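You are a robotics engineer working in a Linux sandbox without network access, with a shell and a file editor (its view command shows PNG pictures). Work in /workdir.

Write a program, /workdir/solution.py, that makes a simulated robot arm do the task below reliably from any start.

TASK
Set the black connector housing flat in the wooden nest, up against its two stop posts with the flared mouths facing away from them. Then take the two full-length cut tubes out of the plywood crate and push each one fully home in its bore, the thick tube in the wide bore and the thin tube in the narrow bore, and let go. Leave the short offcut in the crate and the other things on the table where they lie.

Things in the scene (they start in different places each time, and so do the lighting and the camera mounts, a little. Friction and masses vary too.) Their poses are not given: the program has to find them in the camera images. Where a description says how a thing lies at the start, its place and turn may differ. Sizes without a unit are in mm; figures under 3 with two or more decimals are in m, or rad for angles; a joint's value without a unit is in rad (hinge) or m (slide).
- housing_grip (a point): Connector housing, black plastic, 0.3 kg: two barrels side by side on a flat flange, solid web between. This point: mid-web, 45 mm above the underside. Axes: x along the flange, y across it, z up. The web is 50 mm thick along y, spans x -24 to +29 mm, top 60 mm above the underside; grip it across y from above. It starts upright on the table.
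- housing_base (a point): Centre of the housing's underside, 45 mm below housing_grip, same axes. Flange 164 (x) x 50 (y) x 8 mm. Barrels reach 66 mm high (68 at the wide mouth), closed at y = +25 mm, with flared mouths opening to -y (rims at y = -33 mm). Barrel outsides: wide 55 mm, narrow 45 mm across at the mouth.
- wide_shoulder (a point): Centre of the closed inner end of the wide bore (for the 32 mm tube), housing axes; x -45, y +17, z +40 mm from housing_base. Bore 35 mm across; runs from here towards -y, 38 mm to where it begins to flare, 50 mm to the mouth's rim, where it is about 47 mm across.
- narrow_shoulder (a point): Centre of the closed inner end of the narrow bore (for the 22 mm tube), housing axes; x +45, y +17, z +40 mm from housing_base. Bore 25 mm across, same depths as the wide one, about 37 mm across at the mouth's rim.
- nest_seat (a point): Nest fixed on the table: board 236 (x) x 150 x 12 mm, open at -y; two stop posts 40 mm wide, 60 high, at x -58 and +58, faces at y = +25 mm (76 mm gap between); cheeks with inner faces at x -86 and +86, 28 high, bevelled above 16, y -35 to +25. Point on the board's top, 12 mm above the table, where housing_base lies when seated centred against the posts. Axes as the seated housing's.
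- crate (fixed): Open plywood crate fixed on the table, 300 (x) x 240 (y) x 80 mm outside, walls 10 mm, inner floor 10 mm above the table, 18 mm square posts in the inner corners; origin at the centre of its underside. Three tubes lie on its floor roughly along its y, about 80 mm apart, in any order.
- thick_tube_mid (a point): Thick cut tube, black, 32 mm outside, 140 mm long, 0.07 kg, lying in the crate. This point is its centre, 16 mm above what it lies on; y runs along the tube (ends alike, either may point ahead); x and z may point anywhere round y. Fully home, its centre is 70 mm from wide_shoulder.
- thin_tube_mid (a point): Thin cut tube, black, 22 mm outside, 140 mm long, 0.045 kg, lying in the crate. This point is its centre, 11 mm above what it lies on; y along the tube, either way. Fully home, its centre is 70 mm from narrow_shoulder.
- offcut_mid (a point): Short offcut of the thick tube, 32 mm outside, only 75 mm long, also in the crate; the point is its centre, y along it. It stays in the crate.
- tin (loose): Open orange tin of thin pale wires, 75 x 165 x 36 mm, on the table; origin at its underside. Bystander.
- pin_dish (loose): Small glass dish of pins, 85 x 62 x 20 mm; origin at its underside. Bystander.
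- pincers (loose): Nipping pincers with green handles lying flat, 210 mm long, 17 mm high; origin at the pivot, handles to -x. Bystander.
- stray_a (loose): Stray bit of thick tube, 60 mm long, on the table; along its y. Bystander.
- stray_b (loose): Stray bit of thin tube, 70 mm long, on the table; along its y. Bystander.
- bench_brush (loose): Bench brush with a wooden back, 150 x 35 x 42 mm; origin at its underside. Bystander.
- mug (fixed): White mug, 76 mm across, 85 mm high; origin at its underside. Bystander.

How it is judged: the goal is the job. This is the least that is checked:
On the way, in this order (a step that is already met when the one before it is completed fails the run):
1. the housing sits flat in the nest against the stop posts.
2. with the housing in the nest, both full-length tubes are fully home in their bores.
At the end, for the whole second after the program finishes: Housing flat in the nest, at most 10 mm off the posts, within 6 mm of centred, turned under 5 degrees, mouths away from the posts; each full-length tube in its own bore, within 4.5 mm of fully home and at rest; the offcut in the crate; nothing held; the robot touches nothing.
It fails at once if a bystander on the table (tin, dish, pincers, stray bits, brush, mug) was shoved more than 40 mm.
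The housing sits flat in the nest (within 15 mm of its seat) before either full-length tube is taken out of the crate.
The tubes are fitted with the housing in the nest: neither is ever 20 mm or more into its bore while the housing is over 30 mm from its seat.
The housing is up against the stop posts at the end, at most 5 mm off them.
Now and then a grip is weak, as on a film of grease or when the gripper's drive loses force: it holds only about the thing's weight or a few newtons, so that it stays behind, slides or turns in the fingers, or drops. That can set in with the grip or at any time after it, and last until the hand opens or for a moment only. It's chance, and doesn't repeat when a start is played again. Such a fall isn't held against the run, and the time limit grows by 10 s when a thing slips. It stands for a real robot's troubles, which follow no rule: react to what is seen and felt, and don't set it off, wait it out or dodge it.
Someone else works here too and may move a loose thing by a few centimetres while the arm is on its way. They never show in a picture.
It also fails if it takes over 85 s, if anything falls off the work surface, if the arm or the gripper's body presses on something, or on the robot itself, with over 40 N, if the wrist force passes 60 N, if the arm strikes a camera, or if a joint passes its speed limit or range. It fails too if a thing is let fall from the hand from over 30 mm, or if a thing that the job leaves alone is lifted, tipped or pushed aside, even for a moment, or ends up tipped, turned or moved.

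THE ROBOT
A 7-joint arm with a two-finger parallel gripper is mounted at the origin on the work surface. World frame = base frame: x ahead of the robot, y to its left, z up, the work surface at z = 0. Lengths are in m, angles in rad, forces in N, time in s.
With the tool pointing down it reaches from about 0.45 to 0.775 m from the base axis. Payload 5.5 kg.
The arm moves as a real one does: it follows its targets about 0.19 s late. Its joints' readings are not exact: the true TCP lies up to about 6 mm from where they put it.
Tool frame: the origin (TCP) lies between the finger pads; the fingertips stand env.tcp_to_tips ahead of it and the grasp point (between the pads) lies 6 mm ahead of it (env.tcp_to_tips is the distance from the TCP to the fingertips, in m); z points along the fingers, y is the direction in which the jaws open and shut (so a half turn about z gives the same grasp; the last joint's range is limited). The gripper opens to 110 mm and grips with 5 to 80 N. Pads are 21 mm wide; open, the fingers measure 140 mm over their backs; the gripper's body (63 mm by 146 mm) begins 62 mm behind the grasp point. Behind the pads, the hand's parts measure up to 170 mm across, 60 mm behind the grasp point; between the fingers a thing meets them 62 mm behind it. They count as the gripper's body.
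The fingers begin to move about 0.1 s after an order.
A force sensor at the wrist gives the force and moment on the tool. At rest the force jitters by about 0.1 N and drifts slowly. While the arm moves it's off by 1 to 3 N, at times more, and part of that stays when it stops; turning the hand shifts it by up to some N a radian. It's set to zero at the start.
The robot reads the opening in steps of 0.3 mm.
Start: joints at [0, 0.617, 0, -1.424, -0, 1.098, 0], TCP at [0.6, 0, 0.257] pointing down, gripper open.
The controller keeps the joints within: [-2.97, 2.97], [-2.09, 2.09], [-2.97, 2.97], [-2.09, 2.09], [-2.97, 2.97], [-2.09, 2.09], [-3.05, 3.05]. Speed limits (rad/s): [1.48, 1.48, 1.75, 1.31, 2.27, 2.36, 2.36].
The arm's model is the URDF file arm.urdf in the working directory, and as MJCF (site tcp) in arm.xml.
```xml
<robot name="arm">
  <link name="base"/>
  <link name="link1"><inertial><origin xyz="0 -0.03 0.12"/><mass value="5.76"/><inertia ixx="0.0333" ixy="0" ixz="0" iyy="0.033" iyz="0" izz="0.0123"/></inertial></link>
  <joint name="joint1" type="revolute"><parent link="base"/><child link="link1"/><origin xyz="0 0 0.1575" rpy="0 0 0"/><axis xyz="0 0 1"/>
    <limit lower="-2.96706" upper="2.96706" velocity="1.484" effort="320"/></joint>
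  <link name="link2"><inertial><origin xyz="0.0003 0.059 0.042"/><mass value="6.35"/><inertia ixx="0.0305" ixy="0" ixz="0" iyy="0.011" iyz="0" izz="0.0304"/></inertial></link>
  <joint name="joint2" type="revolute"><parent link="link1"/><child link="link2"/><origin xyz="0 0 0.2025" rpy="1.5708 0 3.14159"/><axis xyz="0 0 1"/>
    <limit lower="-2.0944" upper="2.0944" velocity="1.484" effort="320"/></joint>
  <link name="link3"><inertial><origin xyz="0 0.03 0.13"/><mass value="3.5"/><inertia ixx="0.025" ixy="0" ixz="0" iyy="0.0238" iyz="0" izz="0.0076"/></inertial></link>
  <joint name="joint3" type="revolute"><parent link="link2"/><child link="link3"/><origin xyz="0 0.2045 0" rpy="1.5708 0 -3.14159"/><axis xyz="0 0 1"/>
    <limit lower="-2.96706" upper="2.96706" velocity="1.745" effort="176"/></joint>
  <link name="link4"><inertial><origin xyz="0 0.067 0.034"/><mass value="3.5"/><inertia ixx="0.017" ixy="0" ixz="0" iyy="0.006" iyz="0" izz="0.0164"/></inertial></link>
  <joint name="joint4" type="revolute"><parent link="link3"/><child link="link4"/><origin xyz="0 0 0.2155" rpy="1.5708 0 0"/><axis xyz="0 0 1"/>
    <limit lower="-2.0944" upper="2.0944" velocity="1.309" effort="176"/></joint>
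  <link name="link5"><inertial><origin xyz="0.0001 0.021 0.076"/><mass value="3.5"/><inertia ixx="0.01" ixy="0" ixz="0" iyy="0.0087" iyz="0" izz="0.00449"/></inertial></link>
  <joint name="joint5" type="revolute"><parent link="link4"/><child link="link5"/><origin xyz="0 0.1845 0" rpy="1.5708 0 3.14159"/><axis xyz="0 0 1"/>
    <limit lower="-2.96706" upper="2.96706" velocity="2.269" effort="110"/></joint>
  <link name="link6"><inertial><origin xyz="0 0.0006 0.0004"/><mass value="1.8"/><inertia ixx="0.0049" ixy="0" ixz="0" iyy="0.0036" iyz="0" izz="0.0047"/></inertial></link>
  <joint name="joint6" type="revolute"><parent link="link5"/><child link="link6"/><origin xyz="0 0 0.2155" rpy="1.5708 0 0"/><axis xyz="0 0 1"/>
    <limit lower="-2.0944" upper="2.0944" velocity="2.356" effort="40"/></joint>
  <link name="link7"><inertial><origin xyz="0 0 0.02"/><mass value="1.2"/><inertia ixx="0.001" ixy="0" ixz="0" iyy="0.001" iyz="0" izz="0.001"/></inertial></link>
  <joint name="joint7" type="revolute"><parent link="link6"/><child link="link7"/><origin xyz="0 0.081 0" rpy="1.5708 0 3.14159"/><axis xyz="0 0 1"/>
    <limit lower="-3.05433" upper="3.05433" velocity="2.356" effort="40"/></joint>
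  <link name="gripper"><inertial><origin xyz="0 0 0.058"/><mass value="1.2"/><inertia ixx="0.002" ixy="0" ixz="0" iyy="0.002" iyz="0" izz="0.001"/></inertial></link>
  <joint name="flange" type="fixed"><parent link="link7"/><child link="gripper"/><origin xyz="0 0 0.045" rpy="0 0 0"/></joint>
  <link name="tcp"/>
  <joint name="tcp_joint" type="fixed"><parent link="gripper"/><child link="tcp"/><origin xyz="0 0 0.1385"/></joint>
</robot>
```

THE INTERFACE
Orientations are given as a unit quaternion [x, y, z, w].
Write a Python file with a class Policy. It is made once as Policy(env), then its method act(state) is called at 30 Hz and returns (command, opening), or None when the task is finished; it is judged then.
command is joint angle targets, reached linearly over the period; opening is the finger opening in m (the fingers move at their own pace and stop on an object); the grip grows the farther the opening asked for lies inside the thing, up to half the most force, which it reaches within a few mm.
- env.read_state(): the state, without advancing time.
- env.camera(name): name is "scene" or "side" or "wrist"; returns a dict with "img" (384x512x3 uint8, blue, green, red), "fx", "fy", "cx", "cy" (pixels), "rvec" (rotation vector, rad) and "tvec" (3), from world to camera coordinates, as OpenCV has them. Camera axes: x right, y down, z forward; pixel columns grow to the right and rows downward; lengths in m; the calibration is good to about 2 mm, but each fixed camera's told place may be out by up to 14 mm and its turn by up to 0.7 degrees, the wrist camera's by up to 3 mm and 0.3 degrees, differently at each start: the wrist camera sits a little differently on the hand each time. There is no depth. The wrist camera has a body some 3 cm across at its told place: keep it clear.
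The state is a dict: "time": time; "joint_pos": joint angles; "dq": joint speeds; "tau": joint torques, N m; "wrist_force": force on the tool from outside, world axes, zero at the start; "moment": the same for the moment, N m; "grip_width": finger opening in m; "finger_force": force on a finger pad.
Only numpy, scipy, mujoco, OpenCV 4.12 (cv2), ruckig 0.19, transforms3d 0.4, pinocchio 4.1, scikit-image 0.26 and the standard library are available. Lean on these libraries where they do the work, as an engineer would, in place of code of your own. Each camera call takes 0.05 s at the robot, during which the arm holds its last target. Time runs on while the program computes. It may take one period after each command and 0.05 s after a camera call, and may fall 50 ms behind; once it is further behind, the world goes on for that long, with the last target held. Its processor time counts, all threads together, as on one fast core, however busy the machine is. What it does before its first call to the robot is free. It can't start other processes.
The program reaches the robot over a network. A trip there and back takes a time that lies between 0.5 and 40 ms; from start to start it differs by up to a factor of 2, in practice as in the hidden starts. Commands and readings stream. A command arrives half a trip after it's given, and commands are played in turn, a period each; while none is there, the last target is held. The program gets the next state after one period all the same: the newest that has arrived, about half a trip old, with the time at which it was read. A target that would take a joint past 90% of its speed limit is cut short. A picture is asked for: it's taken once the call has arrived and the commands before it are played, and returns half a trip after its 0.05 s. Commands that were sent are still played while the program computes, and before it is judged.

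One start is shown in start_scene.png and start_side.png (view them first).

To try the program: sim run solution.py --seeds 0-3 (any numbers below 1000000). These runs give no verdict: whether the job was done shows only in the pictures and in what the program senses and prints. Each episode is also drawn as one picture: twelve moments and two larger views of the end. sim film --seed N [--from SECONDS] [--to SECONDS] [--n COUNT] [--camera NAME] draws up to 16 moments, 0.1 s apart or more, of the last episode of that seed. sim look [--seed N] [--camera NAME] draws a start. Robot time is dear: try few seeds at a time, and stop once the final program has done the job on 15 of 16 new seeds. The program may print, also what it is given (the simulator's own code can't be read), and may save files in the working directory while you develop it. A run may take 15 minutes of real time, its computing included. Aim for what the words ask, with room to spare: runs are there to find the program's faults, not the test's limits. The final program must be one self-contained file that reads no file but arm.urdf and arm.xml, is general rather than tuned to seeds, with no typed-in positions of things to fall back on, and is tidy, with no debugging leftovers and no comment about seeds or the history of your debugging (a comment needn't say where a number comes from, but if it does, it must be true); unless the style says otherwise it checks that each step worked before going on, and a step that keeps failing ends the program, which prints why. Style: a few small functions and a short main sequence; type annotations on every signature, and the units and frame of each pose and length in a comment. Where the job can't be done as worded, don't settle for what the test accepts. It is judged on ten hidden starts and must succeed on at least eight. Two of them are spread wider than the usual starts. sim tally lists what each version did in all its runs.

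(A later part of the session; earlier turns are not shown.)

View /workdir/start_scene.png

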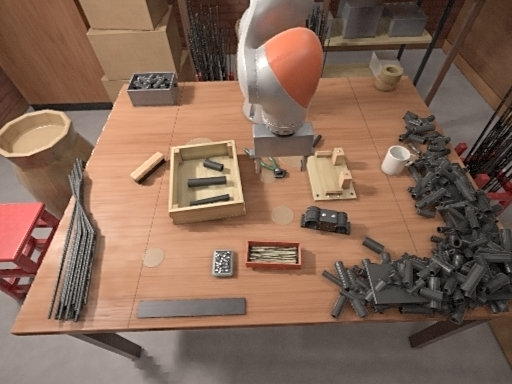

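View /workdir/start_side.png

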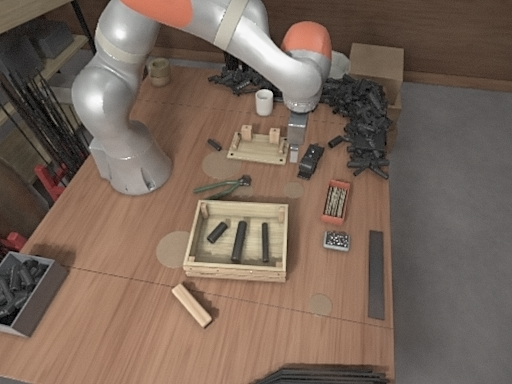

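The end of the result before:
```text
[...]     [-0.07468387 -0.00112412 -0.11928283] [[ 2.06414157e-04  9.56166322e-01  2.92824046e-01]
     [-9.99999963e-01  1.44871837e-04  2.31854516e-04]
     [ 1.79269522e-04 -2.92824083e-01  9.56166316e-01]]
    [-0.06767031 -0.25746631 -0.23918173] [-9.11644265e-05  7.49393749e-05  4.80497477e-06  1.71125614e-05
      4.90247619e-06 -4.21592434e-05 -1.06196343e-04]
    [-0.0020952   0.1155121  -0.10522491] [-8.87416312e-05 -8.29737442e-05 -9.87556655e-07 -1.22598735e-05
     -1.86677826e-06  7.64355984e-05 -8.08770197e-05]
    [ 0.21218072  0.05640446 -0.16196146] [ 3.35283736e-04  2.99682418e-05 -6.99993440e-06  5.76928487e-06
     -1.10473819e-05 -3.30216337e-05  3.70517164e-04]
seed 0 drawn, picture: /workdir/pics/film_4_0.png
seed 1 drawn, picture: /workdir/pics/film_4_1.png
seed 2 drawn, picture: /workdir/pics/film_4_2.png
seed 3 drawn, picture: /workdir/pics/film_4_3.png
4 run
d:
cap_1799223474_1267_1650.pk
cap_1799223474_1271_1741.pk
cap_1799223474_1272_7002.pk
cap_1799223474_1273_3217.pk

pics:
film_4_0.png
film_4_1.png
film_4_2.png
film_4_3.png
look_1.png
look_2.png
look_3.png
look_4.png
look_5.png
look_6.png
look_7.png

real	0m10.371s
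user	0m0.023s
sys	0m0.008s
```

```bash
cd /workdir; python -c "
import cv2,numpy as np,pickle,glob
rows=[]
for f in sorted(glob.glob('d/cap*')):
    o=pickle.load(open(f,'rb')); rows.append(np.hstack([o[i]['img'] for i in (3,4,5,7)]))
cv2.imwrite('m.png',np.vstack(rows))
o=pickle.load(open(sorted(glob.glob('d/cap*'))[0],'rb'))
cv2.imwrite('m2.png',np.vstack([np.hstack([cv2.resize(o[i]['img'],None,fx=2,fy=2,interpolation=cv2.INTER_CUBIC) for i in r]) for r in ((2,4),(5,3))]))
"
```

View /workdir/m.png

View /workdir/m2.png

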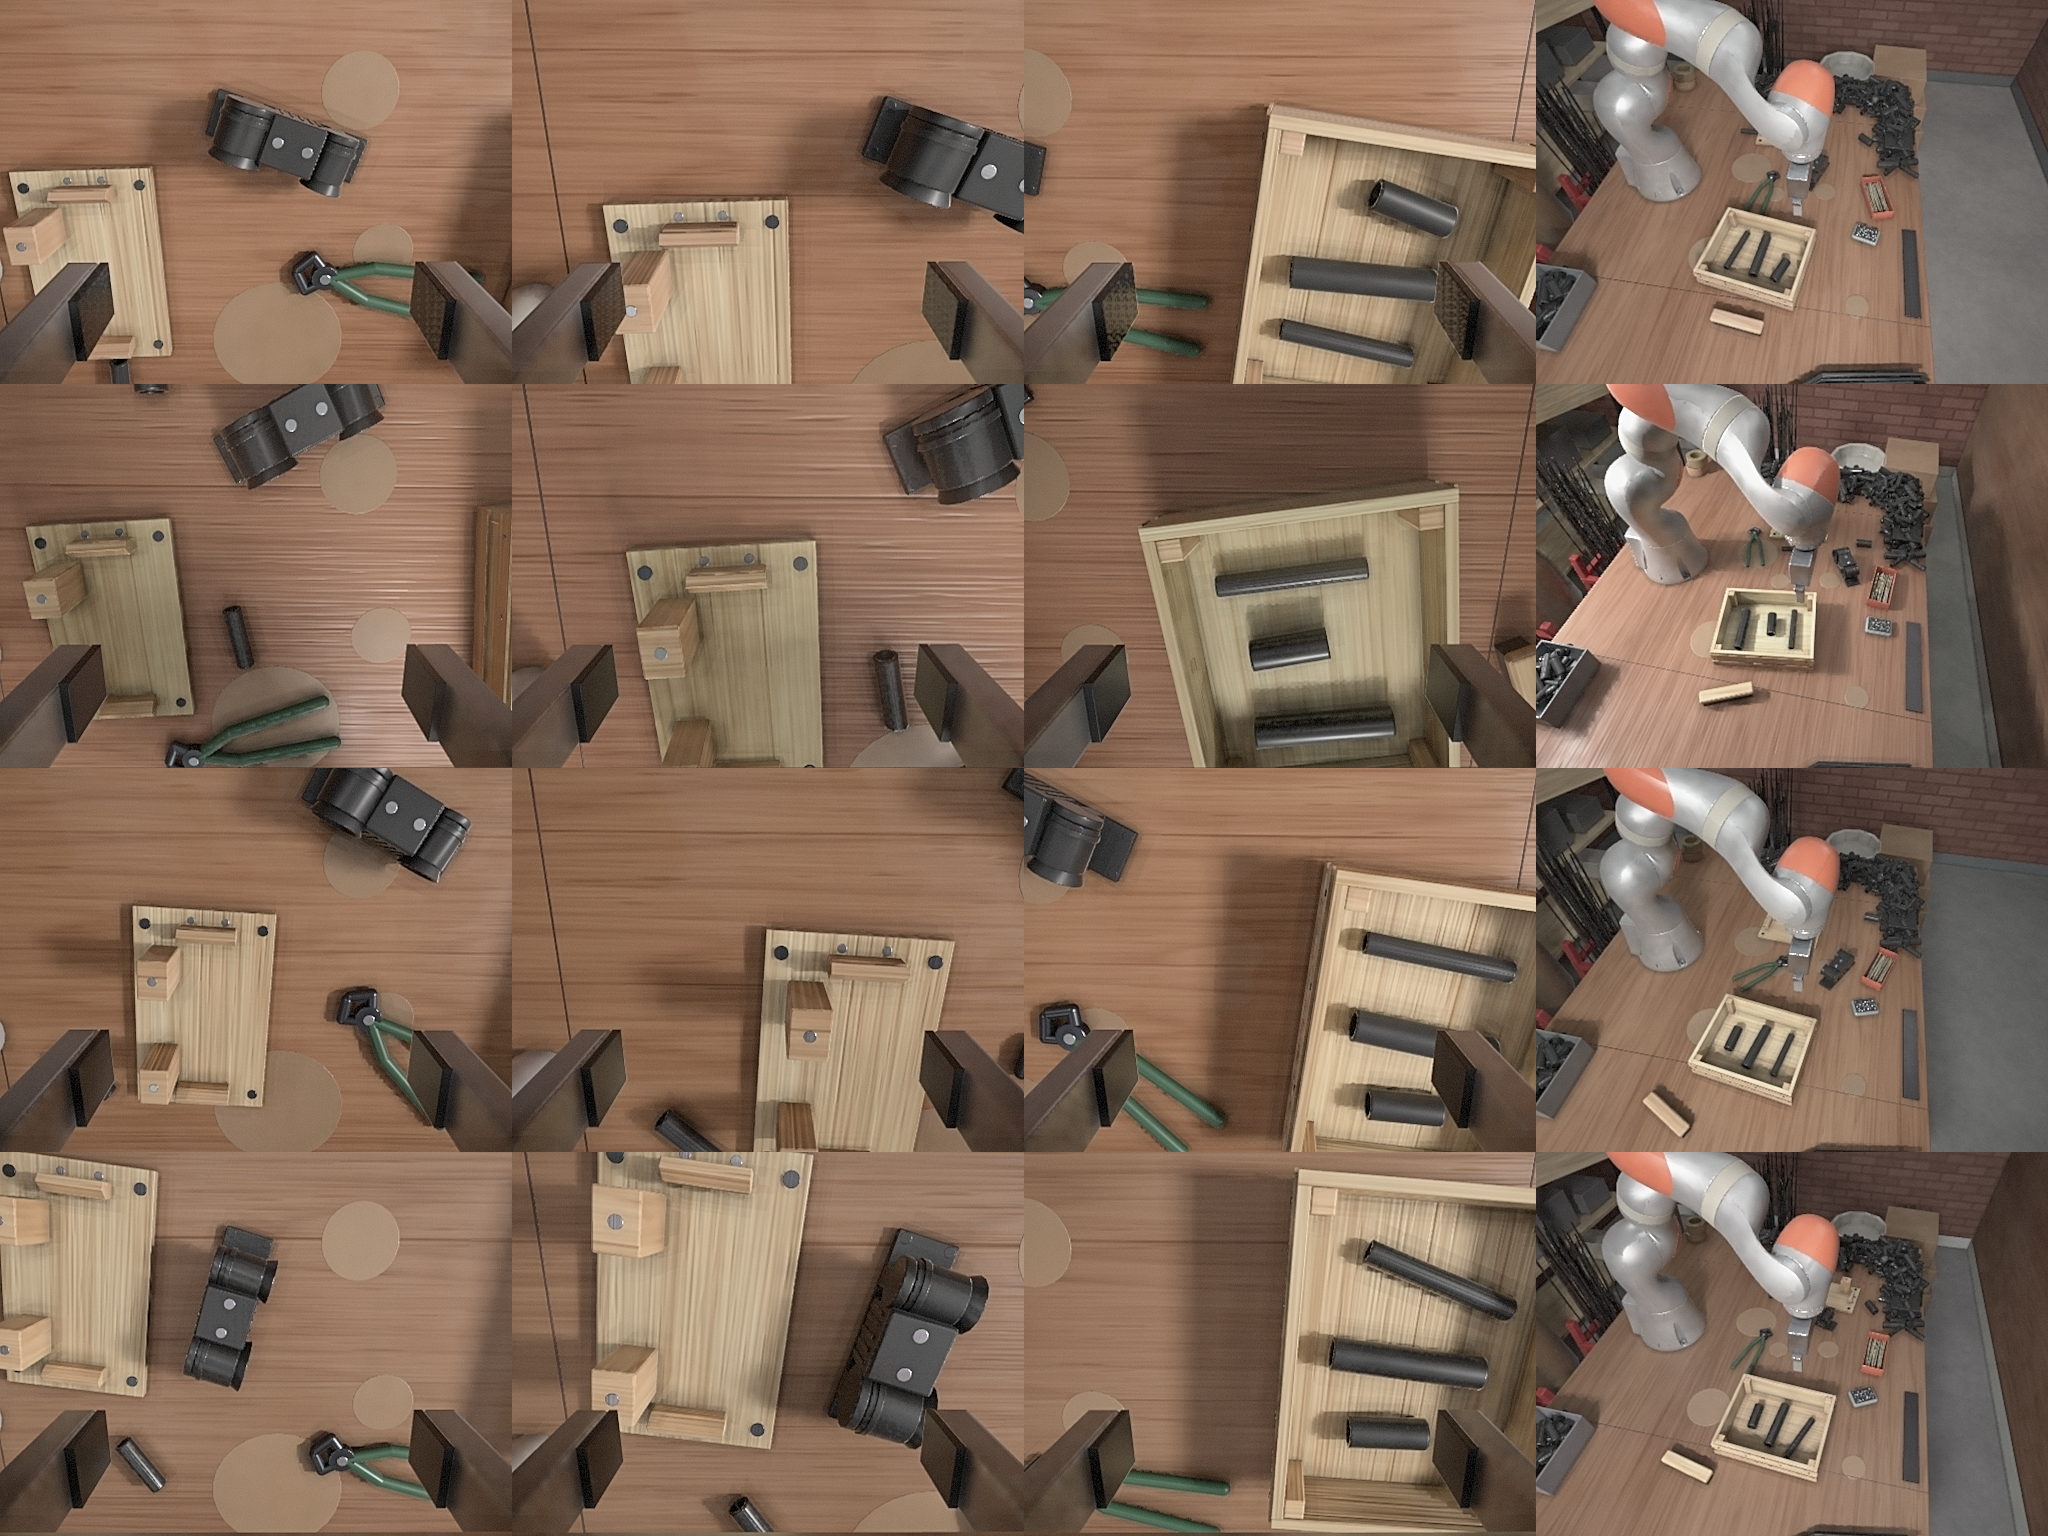

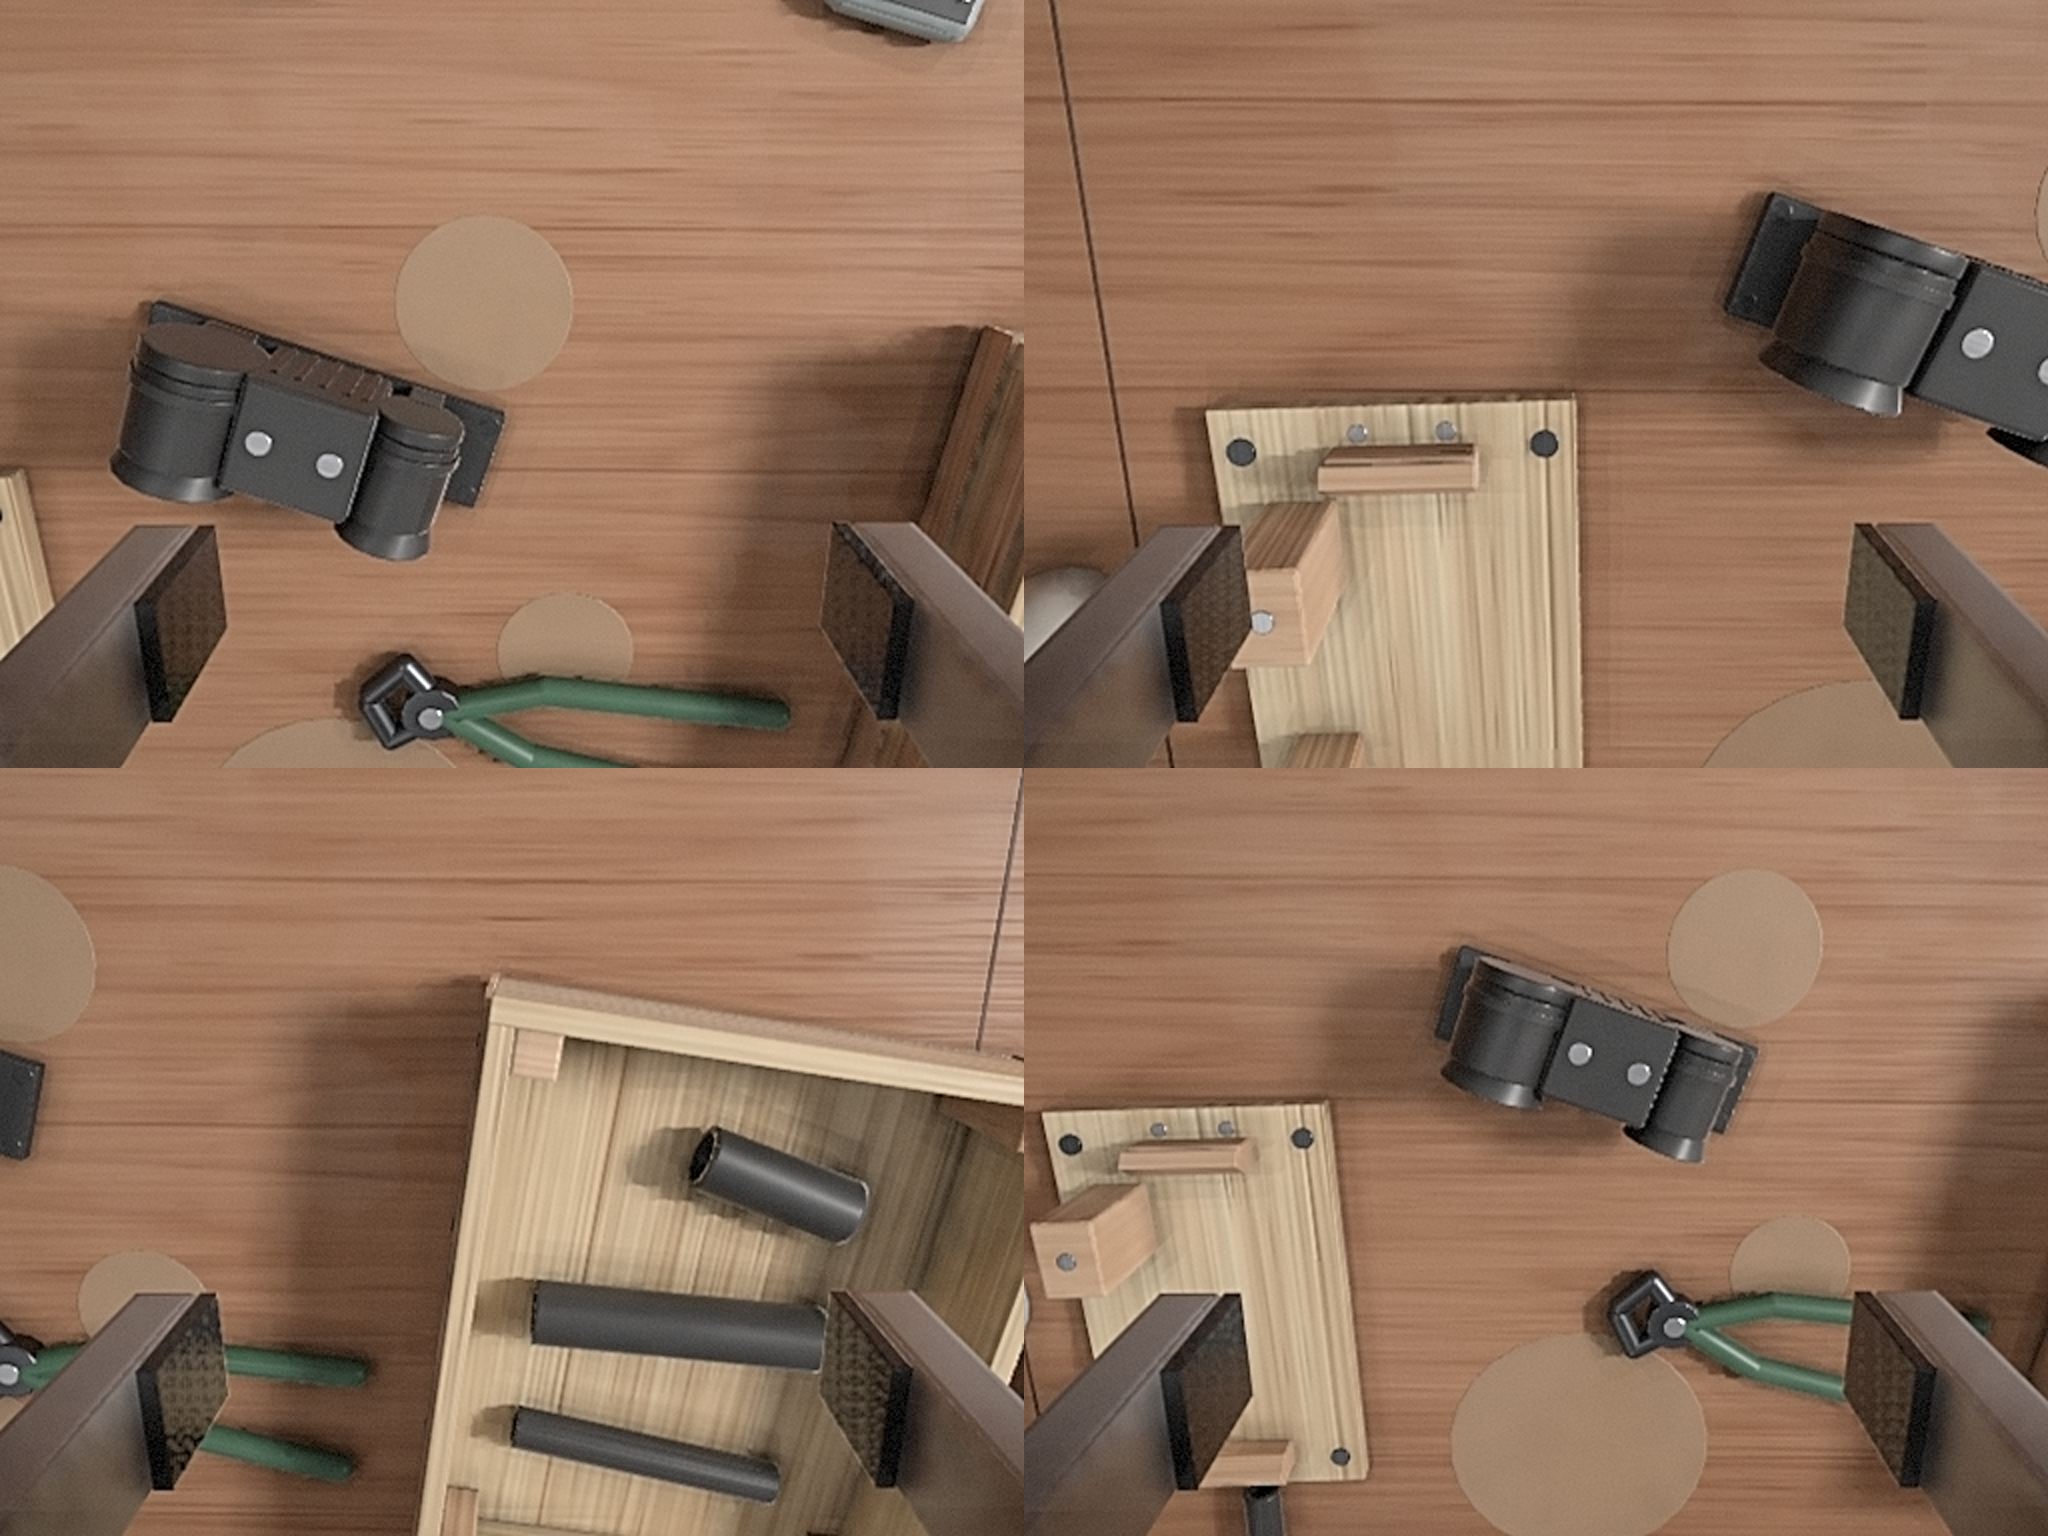

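```bash
cd /workdir; cat > cap0.py <<'E'
import numpy as np, pickle, time, os
class Policy:
    def __init__(s,env): s.env=env
    def act(s,st):
        out=[]
        for n in ['scene','side','wrist']:
            c=s.env.camera(n);c['q']=np.array(st['joint_pos']);c['w']=st['grip_width'];out.append(c)
        f=f'd/st_{os.getpid()}_{np.random.randint(9999)}.pk';print(f)
        pickle.dump(out,open(f,'wb'))
E
sim run cap0.py --seeds 0-23 | grep -E "^seed.*ran|d/st" | paste - - | awk '{gsub(":","",$2); system("mv "$NF" d/start_"$2".pk")}'; ls d
cat > step.py <<'E'
import numpy as np
class Policy:
    def __init__(s,env): s.k=0
    def act(s,st):
        if s.k==0: s.q=np.array(st['joint_pos'])
        s.k+=1
        print(s.k,round(st['time'],3),np.round((st['joint_pos']-s.q)[[0,1]]*1000,2),round(st['grip_width'],4),round(st['finger_force'],2))
        if s.k>45: return None
        return s.q+np.array([.01,-.01,0,0,0,0,0]),0.0
E
sim run step.py --seeds 0
python -c "
import cv2,numpy as np,pickle
ims=[pickle.load(open(f'd/start_{i}.pk','rb')) for i in range(24)]
cv2.imwrite('m.png',np.vstack([np.hstack([ims[r*6+c][0]['img'][90:320,120:460] for c in range(6)]) for r in range(4)]+[np.hstack([cv2.resize(ims[r*6+c][2]['img'],(340,255)) for c in range(6)]) for r in range(4)]))
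cv2.imwrite('m2.png',np.vstack([np.hstack([cv2.resize(ims[i][2]['img'][230:,a:a+150],None,fx=5,fy=5,interpolation=cv2.INTER_NEAREST) for a in (0,362)]) for i in (0,1)]))
"
```

View /workdir/m.png

View /workdir/m2.png

```text
cap_1799223474_1267_1650.pk
cap_1799223474_1271_1741.pk
cap_1799223474_1272_7002.pk
cap_1799223474_1273_3217.pk
start_0.pk
start_1.pk
start_10.pk
start_11.pk
start_12.pk
start_13.pk
start_14.pk
start_15.pk
start_16.pk
start_17.pk
start_18.pk
start_19.pk
start_2.pk
start_20.pk
start_21.pk
start_22.pk
start_23.pk
start_3.pk
start_4.pk
start_5.pk
start_6.pk
start_7.pk
start_8.pk
start_9.pk
seed 0: ran (2.81 s)
  peaks (forces smoothed over 0.04 s; joint_speed as a share of its limit): {'wrist_N': 1.49, 'joint_speed': 0.04}
  printed:
    1 0.0 [0. 0.] 0.1104 0.0
    2 0.033 [0.01 0.  ] 0.1104 0.0
    3 0.067 [ 0.11 -0.04] 0.1104 0.0
    4 0.1 [ 0.88 -0.79] 0.1104 0.0
    5 0.133 [ 2.5  -2.43] 0.1076 0.0
    6 0.167 [ 4.26 -4.24] 0.099 0.0
    7 0.2 [ 5.77 -5.77] 0.0876 0.0
    8 0.233 [ 6.99 -6.97] 0.0749 0.0
    9 0.267 [ 7.85 -7.87] 0.0618 0.0
    10 0.3 [ 8.48 -8.5 ] 0.048 0.0
    11 0.333 [ 8.93 -8.95] 0.0342 0.0
    12 0.367 [ 9.26 -9.26] 0.0204 0.0
    13 0.4 [ 9.48 -9.5 ] 0.01 0.0
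    14 0.433 [ 9.64 -9.64] 0.0048 0.0
    15 0.467 [ 9.77 -9.75] 0.0024 0.0
    16 0.5 [ 9.82 -9.82] 0.0014 0.0
    17 0.533 [ 9.89 -9.89] 0.0007 0.0
    18 0.567 [ 9.91 -9.93] 0.0003 0.0
    19 0.6 [ 9.95 -9.93] 0.0003 0.0
    20 0.633 [ 9.96 -9.95] 0.0003 0.0
    21 0.667 [ 9.97 -9.96] 0.0003 0.0
    22 0.7 [ 9.98 -9.97] 0.0003 0.0
    23 0.733 [ 9.98 -9.99] 0.0003 0.0
    24 0.767 [  9.99 -10.  ] 0.0003 0.0
    25 0.8 [10.   -9.99] 0.0003 0.0
    26 0.833 [10.01 -9.99] 0.0003 0.0
    27 0.867 [ 10.   -10.01] 0.0003 0.0
    28 0.9 [  9.99 -10.  ] 0.0003 0.0
    29 0.933 [  9.99 -10.  ] 0.0003 0.0
    30 0.967 [10.01 -9.99] 0.0003 0.0
    31 1.0 [10.01 -9.99] 0.0003 0.0
    32 1.033 [  9.99 -10.  ] 0.0003 0.0
    33 1.067 [ 10.   -10.01] 0.0003 0.0
    34 1.1 [  9.99 -10.  ] 0.0003 0.0
    35 1.133 [ 10.01 -10.  ] 0.0003 0.0
    36 1.167 [10.01 -9.99] 0.0003 0.0
    37 1.2 [  9.99 -10.02] 0.0003 0.0
    38 1.233 [  9.99 -10.  ] 0.0003 0.0
    39 1.267 [ 10.01 -10.  ] 0.0003 0.0
    40 1.3 [ 10. -10.] 0.0003 0.0
    41 1.333 [ 10.01 -10.  ] 0.0003 0.0
    42 1.367 [  9.99 -10.  ] 0.0003 0.0
    43 1.4 [ 10.01 -10.  ] 0.0003 0.0
    44 1.433 [ 10.   -10.01] 0.0003 0.0
    45 1.467 [10.   -9.99] 0.0003 0.0
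    46 1.5 [10.01 -9.99] 0.0003 0.0
seed 0 drawn, picture: /workdir/pics/film_29_0.png
1 run
```

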